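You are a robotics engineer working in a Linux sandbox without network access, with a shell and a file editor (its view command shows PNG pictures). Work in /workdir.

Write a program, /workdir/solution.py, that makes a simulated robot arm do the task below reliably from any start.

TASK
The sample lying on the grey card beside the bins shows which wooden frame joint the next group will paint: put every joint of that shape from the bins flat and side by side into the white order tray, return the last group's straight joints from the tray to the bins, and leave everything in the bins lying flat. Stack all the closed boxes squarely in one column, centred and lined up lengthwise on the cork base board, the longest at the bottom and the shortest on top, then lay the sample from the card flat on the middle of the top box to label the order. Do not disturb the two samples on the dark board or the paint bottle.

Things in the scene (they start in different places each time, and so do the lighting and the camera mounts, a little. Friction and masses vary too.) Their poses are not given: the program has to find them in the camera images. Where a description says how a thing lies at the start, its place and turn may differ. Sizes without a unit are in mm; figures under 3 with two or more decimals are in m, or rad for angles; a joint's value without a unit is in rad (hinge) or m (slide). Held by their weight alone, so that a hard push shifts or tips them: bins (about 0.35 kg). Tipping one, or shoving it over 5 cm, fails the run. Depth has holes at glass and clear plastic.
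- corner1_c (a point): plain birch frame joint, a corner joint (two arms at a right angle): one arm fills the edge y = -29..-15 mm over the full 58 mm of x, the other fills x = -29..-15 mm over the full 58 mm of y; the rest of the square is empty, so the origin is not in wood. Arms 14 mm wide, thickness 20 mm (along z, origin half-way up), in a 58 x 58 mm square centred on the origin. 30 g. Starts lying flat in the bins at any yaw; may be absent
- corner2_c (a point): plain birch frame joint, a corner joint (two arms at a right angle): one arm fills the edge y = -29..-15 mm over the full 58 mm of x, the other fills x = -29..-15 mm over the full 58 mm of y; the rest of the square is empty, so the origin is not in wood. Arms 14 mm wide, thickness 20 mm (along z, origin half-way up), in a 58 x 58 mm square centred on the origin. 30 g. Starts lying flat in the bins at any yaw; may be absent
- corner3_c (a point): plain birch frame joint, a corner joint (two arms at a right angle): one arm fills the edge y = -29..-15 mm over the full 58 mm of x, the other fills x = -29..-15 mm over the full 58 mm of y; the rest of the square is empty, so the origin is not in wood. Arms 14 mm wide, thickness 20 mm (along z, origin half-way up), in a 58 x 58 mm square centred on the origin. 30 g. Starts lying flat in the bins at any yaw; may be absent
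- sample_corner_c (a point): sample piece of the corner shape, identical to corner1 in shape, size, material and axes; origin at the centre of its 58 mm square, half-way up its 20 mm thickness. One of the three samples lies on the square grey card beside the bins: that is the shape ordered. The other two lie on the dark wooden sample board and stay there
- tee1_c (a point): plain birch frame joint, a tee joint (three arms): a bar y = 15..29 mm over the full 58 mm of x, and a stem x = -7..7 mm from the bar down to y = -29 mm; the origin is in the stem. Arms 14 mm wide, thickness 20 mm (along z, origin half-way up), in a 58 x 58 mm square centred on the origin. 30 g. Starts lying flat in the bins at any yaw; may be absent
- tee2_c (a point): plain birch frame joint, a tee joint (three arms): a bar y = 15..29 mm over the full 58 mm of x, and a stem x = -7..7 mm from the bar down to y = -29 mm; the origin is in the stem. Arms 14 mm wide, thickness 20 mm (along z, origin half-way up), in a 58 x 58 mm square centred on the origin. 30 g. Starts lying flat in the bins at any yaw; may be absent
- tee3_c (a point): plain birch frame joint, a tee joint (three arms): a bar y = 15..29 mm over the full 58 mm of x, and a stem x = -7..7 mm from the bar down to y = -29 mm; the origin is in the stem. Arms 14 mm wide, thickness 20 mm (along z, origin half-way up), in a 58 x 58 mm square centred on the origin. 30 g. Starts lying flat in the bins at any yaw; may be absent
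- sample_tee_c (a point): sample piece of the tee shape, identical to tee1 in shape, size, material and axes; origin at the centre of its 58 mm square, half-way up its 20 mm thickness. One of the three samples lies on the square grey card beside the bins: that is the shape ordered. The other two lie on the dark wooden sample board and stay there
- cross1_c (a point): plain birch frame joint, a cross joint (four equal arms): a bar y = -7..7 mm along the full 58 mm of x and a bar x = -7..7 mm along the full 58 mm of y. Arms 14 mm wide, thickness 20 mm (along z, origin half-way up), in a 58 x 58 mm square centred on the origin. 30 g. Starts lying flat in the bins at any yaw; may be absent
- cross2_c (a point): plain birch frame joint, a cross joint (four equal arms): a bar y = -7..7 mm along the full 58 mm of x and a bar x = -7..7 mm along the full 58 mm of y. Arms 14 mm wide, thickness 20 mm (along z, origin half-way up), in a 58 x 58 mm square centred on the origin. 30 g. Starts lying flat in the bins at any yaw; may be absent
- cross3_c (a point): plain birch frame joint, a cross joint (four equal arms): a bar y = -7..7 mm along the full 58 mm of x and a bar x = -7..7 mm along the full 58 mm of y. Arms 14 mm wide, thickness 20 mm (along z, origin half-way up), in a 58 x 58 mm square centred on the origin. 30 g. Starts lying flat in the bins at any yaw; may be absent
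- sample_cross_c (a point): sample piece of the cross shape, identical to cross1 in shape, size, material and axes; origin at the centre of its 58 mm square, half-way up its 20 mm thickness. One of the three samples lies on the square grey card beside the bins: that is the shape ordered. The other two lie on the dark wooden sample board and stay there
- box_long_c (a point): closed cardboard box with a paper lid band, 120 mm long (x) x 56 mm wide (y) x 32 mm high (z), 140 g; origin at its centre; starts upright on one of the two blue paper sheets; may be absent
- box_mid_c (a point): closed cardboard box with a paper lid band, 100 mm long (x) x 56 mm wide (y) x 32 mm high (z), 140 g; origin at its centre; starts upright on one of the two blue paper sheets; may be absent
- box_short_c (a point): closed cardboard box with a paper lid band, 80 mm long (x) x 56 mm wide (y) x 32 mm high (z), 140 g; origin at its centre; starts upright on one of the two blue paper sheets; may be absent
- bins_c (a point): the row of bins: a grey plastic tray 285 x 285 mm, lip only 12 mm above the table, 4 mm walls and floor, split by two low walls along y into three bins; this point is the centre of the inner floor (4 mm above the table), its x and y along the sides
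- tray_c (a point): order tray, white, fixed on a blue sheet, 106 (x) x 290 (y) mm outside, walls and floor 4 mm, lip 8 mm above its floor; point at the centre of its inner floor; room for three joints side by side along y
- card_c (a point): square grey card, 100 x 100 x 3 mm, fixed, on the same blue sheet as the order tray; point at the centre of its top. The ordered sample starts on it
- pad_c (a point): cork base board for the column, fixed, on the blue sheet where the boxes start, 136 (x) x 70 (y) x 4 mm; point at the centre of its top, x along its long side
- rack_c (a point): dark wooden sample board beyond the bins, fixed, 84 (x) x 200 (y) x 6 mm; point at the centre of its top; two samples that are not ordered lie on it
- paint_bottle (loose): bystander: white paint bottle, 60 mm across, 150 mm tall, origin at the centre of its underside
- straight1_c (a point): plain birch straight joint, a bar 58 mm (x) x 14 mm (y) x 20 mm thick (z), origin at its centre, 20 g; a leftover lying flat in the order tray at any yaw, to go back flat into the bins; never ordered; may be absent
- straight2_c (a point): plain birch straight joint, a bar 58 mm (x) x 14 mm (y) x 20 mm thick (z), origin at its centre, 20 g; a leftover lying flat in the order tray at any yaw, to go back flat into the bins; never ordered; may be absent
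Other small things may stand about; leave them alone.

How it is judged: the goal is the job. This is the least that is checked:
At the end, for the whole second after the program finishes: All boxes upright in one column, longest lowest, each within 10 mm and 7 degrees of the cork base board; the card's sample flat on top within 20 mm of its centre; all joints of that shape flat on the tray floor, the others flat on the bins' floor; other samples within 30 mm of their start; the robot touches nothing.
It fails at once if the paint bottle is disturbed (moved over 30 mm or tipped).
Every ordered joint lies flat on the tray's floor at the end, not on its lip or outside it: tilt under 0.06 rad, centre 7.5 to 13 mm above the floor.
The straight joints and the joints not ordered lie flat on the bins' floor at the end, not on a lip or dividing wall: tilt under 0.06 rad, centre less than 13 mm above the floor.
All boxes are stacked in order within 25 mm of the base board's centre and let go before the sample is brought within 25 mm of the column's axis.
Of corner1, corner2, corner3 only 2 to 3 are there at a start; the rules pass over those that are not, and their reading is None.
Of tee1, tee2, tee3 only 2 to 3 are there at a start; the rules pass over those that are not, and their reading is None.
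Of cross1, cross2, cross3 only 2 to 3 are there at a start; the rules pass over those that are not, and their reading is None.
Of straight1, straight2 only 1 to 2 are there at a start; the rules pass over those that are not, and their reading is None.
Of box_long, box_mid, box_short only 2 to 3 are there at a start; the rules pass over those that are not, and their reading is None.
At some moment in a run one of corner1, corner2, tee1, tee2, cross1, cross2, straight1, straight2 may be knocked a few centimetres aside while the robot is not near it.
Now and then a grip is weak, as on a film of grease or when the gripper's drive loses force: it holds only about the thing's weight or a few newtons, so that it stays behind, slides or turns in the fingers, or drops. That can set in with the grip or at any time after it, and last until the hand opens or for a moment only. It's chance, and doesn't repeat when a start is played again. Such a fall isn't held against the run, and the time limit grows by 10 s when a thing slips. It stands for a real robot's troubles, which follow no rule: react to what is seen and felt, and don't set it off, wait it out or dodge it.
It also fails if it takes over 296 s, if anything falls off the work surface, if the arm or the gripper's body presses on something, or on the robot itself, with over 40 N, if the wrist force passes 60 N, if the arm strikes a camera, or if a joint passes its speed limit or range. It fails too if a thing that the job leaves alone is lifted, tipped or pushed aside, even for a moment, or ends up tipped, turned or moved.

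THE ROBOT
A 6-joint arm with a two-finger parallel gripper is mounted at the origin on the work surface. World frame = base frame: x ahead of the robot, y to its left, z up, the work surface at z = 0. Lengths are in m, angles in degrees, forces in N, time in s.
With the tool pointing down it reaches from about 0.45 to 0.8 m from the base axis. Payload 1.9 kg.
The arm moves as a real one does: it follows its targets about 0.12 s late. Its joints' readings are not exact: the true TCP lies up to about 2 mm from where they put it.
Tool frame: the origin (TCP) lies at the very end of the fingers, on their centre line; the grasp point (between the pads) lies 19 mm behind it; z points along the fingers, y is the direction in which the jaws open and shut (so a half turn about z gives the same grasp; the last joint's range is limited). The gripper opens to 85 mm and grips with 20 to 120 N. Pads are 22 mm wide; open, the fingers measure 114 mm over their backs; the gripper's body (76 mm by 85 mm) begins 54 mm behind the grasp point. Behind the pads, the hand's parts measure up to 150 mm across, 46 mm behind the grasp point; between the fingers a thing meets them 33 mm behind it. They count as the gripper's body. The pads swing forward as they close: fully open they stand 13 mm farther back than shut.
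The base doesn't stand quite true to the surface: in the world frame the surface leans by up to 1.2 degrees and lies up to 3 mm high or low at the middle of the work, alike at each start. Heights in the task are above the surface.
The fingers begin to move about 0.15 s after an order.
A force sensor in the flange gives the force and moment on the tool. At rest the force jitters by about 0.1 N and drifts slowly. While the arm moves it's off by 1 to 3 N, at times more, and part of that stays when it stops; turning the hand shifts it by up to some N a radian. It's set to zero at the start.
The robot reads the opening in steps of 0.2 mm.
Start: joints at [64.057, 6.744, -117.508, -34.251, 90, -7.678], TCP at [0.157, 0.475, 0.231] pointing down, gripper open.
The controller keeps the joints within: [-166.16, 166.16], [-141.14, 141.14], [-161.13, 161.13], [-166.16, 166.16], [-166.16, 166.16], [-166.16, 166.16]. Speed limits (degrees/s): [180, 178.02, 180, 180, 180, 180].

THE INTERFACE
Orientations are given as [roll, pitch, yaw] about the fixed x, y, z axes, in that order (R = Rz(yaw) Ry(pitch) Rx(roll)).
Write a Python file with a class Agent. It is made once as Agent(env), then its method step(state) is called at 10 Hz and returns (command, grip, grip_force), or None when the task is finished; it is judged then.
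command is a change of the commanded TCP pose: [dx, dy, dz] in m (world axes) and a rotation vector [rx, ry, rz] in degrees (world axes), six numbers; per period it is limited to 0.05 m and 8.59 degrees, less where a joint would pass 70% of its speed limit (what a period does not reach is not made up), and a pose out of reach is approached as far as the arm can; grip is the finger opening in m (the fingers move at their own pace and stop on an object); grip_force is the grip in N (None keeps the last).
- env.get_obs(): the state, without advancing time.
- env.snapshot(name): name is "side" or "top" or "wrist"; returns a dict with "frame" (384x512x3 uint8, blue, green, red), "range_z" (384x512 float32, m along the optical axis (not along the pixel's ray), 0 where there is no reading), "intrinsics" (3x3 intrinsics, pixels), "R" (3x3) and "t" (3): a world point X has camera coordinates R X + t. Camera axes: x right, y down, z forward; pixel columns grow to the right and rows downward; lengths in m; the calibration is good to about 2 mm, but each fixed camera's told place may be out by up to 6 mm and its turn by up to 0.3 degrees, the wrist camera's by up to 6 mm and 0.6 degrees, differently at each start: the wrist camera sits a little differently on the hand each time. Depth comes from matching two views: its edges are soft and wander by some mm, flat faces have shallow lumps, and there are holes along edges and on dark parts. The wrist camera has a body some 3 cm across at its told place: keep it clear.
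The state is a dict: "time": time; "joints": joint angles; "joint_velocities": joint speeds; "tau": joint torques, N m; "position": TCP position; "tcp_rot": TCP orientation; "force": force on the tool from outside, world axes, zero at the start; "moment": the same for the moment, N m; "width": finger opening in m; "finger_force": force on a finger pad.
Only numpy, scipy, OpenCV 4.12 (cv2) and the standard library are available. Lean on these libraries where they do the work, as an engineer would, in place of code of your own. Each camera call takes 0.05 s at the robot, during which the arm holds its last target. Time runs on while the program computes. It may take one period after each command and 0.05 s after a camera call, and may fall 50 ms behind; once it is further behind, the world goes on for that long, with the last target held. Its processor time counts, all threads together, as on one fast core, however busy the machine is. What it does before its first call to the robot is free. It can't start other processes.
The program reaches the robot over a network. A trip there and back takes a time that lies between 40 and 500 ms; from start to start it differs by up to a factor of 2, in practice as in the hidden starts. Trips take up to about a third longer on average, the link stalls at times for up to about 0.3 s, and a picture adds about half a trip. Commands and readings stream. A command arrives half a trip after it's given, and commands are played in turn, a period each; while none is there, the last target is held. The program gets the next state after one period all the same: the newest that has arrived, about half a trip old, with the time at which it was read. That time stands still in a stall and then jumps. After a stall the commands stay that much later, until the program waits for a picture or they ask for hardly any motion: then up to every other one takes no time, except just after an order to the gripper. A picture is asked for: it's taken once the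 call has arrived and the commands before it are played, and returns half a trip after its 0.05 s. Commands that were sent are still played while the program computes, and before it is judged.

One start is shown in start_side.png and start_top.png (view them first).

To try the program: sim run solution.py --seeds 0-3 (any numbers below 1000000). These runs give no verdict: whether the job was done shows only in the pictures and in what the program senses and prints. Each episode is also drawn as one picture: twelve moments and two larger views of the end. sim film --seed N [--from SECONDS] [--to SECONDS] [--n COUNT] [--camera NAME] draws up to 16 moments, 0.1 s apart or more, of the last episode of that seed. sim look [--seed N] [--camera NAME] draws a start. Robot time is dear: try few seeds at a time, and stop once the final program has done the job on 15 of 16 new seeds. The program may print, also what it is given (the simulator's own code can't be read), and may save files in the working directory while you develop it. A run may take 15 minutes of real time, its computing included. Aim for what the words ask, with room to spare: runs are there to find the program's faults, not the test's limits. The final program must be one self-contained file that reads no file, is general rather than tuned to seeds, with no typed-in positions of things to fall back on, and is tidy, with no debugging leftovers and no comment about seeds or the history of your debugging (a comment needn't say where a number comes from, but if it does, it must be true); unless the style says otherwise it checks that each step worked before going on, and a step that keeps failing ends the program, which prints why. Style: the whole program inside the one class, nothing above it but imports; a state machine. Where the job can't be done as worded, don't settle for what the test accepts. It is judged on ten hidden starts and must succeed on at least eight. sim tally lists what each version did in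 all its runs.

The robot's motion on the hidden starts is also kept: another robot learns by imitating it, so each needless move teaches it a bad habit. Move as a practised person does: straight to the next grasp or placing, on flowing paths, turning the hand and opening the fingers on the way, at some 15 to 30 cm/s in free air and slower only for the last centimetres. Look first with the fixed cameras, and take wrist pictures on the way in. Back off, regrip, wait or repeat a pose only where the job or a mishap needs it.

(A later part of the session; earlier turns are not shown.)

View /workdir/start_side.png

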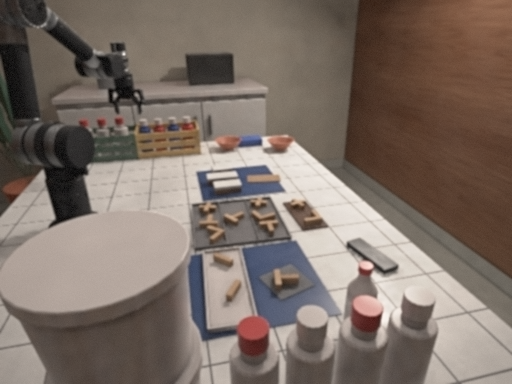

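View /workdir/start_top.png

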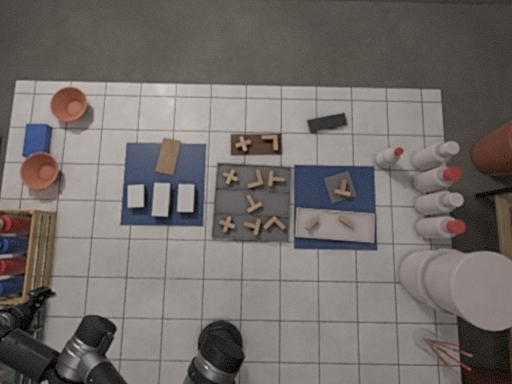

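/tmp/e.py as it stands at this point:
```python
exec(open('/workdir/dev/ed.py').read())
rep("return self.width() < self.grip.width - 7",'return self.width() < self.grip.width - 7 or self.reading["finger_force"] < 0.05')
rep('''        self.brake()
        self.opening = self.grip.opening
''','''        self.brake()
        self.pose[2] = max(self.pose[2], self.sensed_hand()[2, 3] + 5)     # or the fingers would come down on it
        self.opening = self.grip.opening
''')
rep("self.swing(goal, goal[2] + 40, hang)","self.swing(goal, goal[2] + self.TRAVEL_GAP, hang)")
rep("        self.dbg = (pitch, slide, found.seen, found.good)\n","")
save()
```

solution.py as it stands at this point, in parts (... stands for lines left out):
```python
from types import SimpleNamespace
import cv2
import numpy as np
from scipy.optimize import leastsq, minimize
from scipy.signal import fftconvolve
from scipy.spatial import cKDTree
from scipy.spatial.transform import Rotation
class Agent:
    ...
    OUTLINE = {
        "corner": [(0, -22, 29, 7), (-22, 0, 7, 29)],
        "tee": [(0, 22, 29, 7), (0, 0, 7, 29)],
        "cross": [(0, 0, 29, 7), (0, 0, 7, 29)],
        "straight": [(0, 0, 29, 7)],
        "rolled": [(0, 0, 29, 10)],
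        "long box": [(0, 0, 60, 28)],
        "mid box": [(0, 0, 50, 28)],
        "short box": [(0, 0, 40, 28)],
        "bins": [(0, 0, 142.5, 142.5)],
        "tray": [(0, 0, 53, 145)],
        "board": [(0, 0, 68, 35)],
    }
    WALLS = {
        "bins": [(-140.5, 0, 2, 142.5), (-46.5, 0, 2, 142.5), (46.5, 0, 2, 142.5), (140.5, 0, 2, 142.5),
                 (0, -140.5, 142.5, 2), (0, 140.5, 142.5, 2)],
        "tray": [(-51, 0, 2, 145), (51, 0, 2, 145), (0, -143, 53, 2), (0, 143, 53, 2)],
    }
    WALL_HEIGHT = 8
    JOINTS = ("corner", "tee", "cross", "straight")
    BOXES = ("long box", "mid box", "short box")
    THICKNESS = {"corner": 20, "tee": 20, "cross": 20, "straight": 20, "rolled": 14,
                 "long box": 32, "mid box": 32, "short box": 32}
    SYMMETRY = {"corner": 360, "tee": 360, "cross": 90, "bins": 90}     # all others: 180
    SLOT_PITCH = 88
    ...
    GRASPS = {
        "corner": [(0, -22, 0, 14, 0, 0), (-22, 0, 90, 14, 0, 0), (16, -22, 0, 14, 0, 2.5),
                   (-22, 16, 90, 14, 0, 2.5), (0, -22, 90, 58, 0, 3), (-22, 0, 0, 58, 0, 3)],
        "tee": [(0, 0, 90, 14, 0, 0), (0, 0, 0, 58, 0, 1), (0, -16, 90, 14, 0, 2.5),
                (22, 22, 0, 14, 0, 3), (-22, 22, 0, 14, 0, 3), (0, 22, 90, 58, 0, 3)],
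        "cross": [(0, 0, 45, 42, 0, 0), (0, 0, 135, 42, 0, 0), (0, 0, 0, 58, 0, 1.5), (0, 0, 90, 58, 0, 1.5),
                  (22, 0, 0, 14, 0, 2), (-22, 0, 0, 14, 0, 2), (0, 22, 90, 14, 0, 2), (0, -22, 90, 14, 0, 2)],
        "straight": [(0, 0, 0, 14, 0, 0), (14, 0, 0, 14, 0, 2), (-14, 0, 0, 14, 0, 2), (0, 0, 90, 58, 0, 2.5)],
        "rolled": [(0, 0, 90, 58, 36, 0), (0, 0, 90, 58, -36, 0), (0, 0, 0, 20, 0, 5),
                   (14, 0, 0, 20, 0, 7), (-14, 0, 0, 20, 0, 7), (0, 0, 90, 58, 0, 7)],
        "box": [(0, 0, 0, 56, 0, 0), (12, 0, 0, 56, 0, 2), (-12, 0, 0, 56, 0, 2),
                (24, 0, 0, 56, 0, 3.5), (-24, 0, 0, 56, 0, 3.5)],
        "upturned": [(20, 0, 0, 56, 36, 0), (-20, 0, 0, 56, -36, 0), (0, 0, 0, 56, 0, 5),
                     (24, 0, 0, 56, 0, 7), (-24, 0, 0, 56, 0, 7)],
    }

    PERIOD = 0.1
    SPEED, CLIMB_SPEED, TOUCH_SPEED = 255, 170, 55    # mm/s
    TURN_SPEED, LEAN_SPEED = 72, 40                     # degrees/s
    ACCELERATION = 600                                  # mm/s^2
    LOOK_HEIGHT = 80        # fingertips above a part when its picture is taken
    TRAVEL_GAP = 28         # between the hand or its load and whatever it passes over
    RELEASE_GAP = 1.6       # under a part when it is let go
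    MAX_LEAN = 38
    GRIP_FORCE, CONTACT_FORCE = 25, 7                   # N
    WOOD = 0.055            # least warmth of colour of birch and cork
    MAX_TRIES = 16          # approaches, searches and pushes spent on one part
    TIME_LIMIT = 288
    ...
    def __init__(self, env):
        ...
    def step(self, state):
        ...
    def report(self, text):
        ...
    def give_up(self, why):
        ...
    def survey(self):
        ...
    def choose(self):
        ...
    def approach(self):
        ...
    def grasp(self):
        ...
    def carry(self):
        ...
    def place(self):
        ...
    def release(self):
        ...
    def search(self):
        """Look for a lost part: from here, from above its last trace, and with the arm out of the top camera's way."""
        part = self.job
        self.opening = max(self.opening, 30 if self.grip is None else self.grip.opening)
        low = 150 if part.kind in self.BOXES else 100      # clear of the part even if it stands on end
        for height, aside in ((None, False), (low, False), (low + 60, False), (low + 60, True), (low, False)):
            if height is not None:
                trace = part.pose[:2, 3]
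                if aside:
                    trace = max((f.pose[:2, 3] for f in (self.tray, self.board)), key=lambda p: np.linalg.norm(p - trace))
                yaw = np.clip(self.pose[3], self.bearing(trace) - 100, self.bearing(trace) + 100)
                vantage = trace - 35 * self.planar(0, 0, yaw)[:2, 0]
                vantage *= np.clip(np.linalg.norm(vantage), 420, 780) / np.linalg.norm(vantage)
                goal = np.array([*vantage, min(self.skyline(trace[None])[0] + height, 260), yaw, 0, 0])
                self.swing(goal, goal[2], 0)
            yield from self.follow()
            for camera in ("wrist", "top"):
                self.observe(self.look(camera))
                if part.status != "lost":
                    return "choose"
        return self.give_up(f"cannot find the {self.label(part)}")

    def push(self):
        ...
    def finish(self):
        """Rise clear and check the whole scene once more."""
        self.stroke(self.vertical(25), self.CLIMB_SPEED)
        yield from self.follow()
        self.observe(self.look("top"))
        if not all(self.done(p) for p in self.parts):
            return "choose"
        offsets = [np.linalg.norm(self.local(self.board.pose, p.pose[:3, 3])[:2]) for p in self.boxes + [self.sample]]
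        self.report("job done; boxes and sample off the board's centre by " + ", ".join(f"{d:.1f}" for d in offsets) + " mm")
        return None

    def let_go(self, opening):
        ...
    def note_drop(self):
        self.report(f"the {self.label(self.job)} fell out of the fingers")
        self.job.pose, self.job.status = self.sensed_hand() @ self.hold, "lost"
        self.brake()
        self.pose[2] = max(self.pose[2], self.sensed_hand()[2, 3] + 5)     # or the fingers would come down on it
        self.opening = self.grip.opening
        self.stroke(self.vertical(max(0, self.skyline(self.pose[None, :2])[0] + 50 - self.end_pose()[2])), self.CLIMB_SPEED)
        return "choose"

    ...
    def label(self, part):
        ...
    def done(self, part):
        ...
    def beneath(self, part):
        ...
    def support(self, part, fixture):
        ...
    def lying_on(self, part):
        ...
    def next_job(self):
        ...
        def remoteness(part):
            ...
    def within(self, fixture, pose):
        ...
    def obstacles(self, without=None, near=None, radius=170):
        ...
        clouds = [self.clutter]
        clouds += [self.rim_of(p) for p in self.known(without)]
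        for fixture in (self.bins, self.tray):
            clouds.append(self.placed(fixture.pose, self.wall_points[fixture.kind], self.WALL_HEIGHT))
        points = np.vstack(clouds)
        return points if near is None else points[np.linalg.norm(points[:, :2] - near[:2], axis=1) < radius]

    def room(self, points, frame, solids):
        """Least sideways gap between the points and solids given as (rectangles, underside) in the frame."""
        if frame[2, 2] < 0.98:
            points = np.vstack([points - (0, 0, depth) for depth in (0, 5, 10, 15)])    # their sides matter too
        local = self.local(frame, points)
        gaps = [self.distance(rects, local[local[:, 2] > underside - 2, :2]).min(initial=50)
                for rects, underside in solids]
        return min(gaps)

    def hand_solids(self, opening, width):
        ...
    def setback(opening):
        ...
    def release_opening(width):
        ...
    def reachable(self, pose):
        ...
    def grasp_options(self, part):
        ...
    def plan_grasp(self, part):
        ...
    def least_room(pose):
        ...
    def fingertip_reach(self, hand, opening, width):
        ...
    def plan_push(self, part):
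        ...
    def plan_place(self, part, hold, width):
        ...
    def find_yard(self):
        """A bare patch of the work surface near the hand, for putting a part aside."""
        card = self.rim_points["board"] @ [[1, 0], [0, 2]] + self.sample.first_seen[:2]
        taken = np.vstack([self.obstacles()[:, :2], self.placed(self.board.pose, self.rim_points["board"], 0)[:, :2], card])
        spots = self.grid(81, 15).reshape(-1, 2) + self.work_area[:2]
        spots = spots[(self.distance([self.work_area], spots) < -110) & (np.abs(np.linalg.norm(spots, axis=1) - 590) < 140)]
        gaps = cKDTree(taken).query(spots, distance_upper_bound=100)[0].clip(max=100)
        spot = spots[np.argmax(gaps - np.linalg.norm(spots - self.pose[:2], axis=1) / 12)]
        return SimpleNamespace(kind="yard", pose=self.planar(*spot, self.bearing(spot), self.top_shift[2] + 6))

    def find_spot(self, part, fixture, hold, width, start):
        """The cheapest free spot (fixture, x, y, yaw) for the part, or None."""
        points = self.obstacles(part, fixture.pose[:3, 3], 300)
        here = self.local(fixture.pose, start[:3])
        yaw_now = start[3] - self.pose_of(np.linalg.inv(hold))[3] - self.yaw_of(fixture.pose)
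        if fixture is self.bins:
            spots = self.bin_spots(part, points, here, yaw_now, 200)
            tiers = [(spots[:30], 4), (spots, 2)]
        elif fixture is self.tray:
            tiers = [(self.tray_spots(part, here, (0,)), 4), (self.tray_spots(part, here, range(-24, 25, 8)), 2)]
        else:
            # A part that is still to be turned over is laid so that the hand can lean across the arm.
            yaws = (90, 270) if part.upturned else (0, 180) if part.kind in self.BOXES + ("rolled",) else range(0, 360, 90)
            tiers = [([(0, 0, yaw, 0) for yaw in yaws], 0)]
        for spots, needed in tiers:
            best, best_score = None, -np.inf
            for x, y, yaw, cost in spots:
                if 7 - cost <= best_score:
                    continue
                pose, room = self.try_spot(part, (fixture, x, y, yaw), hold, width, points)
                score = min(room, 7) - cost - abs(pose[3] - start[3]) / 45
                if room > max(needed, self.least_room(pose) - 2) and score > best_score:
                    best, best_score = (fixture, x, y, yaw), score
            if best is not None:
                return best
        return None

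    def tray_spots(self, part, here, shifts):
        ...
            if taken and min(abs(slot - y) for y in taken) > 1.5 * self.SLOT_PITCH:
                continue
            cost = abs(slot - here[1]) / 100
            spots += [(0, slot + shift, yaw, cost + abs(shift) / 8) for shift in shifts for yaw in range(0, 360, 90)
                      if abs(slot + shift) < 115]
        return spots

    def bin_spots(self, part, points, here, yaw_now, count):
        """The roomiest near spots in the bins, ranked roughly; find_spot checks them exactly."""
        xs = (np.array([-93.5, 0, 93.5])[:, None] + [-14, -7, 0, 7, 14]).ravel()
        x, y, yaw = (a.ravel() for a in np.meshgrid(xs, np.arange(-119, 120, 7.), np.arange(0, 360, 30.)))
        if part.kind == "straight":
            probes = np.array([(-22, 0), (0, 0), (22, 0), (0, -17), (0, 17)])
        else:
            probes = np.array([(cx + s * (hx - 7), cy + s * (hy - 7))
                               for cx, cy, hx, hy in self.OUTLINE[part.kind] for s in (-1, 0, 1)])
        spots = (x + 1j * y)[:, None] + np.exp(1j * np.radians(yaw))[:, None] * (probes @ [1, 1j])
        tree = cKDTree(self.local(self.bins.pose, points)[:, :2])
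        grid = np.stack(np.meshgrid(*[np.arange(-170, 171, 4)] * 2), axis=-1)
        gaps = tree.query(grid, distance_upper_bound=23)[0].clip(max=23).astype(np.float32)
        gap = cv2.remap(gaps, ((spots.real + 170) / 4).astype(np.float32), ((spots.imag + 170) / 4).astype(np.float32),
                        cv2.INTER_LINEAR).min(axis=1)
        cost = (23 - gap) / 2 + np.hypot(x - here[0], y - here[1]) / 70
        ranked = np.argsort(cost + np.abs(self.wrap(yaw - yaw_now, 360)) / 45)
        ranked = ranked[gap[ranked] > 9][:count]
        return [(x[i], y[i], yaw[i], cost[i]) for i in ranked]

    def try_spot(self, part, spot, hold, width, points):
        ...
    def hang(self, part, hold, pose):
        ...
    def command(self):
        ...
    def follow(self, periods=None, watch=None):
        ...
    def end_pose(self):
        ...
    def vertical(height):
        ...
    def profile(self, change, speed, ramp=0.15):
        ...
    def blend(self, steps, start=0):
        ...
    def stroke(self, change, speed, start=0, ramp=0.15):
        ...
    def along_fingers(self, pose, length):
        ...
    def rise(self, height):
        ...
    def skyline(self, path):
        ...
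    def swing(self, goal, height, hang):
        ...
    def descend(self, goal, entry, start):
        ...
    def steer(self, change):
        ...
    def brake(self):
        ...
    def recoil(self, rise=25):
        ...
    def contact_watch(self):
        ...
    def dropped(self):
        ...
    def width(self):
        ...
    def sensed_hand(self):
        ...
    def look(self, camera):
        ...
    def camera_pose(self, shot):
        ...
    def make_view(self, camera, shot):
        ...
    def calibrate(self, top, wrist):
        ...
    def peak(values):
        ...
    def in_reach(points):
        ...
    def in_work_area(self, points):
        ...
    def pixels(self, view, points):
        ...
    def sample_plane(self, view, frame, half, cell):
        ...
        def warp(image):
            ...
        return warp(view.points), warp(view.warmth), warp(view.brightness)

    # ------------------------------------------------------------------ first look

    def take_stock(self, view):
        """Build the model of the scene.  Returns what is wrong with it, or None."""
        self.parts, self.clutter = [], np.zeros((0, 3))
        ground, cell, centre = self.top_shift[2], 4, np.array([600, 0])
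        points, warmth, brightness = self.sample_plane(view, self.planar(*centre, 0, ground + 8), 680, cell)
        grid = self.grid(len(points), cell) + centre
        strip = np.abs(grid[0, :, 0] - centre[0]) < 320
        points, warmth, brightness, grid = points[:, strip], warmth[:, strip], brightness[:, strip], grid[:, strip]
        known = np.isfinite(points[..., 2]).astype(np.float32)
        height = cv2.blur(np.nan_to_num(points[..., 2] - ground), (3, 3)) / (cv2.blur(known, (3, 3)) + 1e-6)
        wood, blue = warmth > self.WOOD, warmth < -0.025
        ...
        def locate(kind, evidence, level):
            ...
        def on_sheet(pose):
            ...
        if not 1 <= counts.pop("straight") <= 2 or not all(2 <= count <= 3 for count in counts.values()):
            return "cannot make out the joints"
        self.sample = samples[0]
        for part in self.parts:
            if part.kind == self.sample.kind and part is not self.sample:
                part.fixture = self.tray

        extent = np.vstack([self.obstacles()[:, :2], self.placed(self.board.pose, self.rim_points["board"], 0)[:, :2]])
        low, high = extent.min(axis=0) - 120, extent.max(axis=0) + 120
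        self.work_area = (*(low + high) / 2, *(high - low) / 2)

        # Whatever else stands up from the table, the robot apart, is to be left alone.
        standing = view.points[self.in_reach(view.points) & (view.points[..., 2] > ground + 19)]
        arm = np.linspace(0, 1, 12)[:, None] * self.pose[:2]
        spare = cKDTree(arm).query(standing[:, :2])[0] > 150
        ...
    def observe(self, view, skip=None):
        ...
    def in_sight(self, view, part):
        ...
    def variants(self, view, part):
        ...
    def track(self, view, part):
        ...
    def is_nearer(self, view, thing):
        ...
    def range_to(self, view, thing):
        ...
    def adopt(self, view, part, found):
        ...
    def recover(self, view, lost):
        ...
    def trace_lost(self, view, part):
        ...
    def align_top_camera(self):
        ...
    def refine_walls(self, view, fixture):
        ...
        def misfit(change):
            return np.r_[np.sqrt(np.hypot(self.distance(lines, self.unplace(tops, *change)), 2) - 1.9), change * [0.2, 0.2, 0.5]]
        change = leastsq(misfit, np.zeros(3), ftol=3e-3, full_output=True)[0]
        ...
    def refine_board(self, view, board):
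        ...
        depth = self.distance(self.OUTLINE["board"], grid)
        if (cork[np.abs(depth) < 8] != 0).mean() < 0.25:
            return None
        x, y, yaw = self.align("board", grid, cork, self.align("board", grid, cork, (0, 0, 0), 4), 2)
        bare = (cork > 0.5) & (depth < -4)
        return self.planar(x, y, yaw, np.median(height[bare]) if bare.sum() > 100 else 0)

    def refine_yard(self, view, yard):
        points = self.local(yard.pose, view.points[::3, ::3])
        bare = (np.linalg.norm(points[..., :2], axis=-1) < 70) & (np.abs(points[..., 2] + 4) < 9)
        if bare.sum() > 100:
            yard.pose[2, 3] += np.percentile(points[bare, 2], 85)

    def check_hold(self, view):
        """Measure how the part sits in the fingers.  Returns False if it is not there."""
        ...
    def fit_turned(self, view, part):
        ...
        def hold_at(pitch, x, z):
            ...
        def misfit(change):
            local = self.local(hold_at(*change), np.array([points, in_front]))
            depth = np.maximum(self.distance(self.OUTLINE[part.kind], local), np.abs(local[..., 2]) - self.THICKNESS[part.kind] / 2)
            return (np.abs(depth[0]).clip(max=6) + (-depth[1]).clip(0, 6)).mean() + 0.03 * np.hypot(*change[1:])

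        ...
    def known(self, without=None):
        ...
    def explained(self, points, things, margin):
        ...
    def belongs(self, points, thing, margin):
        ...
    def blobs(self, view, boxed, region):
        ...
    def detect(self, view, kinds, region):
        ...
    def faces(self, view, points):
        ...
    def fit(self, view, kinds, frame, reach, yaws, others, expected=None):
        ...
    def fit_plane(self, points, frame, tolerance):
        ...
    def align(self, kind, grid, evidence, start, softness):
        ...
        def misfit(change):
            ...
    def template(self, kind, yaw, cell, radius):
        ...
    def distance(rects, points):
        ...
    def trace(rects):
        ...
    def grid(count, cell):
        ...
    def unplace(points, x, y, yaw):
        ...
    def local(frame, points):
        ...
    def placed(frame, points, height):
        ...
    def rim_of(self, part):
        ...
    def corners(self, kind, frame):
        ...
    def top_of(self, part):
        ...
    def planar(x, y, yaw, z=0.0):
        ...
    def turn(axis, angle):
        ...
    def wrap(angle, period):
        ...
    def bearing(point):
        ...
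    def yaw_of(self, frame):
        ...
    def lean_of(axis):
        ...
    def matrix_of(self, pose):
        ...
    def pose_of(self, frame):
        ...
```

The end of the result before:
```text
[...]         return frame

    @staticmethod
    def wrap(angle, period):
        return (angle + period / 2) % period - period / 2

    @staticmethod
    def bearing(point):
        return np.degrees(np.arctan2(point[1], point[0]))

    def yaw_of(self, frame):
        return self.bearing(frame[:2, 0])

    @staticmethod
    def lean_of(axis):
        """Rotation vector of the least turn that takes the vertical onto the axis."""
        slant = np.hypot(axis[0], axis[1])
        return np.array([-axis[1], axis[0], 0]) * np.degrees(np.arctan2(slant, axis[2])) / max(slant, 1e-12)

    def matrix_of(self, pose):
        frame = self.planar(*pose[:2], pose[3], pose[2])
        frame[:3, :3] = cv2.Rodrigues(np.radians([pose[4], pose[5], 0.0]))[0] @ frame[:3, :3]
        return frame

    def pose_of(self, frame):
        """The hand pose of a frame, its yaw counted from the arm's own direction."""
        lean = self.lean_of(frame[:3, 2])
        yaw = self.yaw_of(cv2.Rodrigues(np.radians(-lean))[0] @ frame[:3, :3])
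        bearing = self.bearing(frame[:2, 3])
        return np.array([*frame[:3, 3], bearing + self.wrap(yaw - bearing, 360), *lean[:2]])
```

```bash
cd /workdir && cat dev/ed.py && awk 'length>120{print FILENAME": "FNR": "length}' solution.py && cat > /tmp/e.py <<'EOF'
exec(open('/workdir/dev/ed.py').read())
rep('''    SPEED, CLIMB_SPEED, TOUCH_SPEED = 255, 170, 55    # mm/s''','''    SPEED, CLIMB_SPEED, TOUCH_SPEED = 255, 170, 55      # mm/s''')
rep('''                    trace = max((f.pose[:2, 3] for f in (self.tray, self.board)), key=lambda p: np.linalg.norm(p - trace))
''','''                    trace = max(self.tray.pose[:2, 3], self.board.pose[:2, 3], key=lambda p: np.linalg.norm(p - trace))
''')
rep('''        offsets = [np.linalg.norm(self.local(self.board.pose, p.pose[:3, 3])[:2]) for p in self.boxes + [self.sample]]
        self.report("job done; boxes and sample off the board's centre by " + ", ".join(f"{d:.1f}" for d in offsets) + " mm")
''','''        offsets = [np.linalg.norm(self.local(self.board.pose, p.pose[:3, 3])[:2]) for p in self.boxes + [self.sample]]
        listed = ", ".join(f"{offset:.1f}" for offset in offsets)
        self.report(f"job done; boxes and sample off the board's centre by {listed} mm")
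''')
rep('''        self.stroke(self.vertical(max(0, self.skyline(self.pose[None, :2])[0] + 50 - self.end_pose()[2])), self.CLIMB_SPEED)
''','''        height = self.skyline(self.pose[None, :2])[0] + 50
        self.stroke(self.vertical(max(0, height - self.end_pose()[2])), self.CLIMB_SPEED)
''')
rep('''        card = self.rim_points["board"] @ [[1, 0], [0, 2]] + self.sample.first_seen[:2]
        taken = np.vstack([self.obstacles()[:, :2], self.placed(self.board.pose, self.rim_points["board"], 0)[:, :2], card])
        spots = self.grid(81, 15).reshape(-1, 2) + self.work_area[:2]
        spots = spots[(self.distance([self.work_area], spots) < -110) & (np.abs(np.linalg.norm(spots, axis=1) - 590) < 140)]
''','''        card = self.grid(15, 10).reshape(-1, 2) + self.sample.first_seen[:2]
        taken = np.vstack([self.footprint(), card])
        spots = self.grid(81, 15).reshape(-1, 2) + self.work_area[:2]
        radius = np.linalg.norm(spots, axis=1)
        spots = spots[(self.distance([self.work_area], spots) < -110) & (radius > 450) & (radius < 730)]
''')
rep('''        extent = np.vstack([self.obstacles()[:, :2], self.placed(self.board.pose, self.rim_points["board"], 0)[:, :2]])
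''','''        extent = self.footprint()
''')
rep('''    def room(self, points, frame, solids):''','''    def footprint(self):
        """Points that cover everything in the model, as seen from above."""
        return np.vstack([self.obstacles(), self.placed(self.board.pose, self.rim_points["board"], 0)])[:, :2]

    def room(self, points, frame, solids):''')
rep('''            spots = self.bin_spots(part, points, here, yaw_now, 200)''','''            spots = self.bin_spots(part, points, here, yaw_now)''')
rep('''here, yaw_now, count):''','''here, yaw_now):''')
rep('''ranked[gap[ranked] > 9][:count]''','''ranked[gap[ranked] > 9][:200]''')
rep('''            yaws = (90, 270) if part.upturned else (0, 180) if part.kind in self.BOXES + ("rolled",) else range(0, 360, 90)
''','''            oblong = part.kind in self.BOXES + ("rolled",)
            yaws = (90, 270) if part.upturned else (0, 180) if oblong else range(0, 360, 90)
''')
rep('''        ground, cell, centre = self.top_shift[2], 4, np.array([600, 0])
''','''        ground, cell = self.top_shift[2], 4
        centre = np.array([600, 0])     # the middle of the arm's reach
''')
rep('''            return np.r_[np.sqrt(np.hypot(self.distance(lines, self.unplace(tops, *change)), 2) - 1.9), change * [0.2, 0.2, 0.5]]
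''','''            gaps = self.distance(lines, self.unplace(tops, *change))
            return np.r_[np.sqrt(np.hypot(gaps, 2) - 1.9), change * [0.2, 0.2, 0.5]]
''')
rep('''    def refine_yard(self, view, yard):
''','''    def refine_yard(self, view, yard):
        """Measure the height of the patch where a part is to be put aside."""
''')
rep('''            depth = np.maximum(self.distance(self.OUTLINE[part.kind], local), np.abs(local[..., 2]) - self.THICKNESS[part.kind] / 2)
''','''            depth = np.maximum(self.distance(self.OUTLINE[part.kind], local),
                               np.abs(local[..., 2]) - self.THICKNESS[part.kind] / 2)
''')
save()
EOF
python3 /tmp/e.py; awk 'length>120{print FNR": "length": "$0}' solution.py; python3 -m pyflakes solution.py 2>&1 | head; python3 -c "import ast;ast.parse(open('solution.py').read())"
```

```text
s=open('/workdir/solution.py').read()
def rep(a,b,n=1):
    global s
    assert s.count(a)==n,(s.count(a),a)
    s=s.replace(a,b)
def cut(a,b,new=''):
    global s
    assert s.count(a)==1,(s.count(a),a)
    i=s.index(a);j=s.index(b,i);s=s[:i]+new+s[j:]
def save(): open('/workdir/solution.py','w').write(s)
solution.py: 286: 122
solution.py: 330: 125
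solution.py: 354: 124
solution.py: 565: 124
solution.py: 567: 124
solution.py: 584: 123
solution.py: 1125: 129
solution.py: 1173: 122
solution.py: 1186: 132
1184: 122:                         & (np.hypot(points[:, 0], points[:, 2]) < np.abs(corners[:, 0]).max() + 25) & (points[:, 2] < 45)]
```

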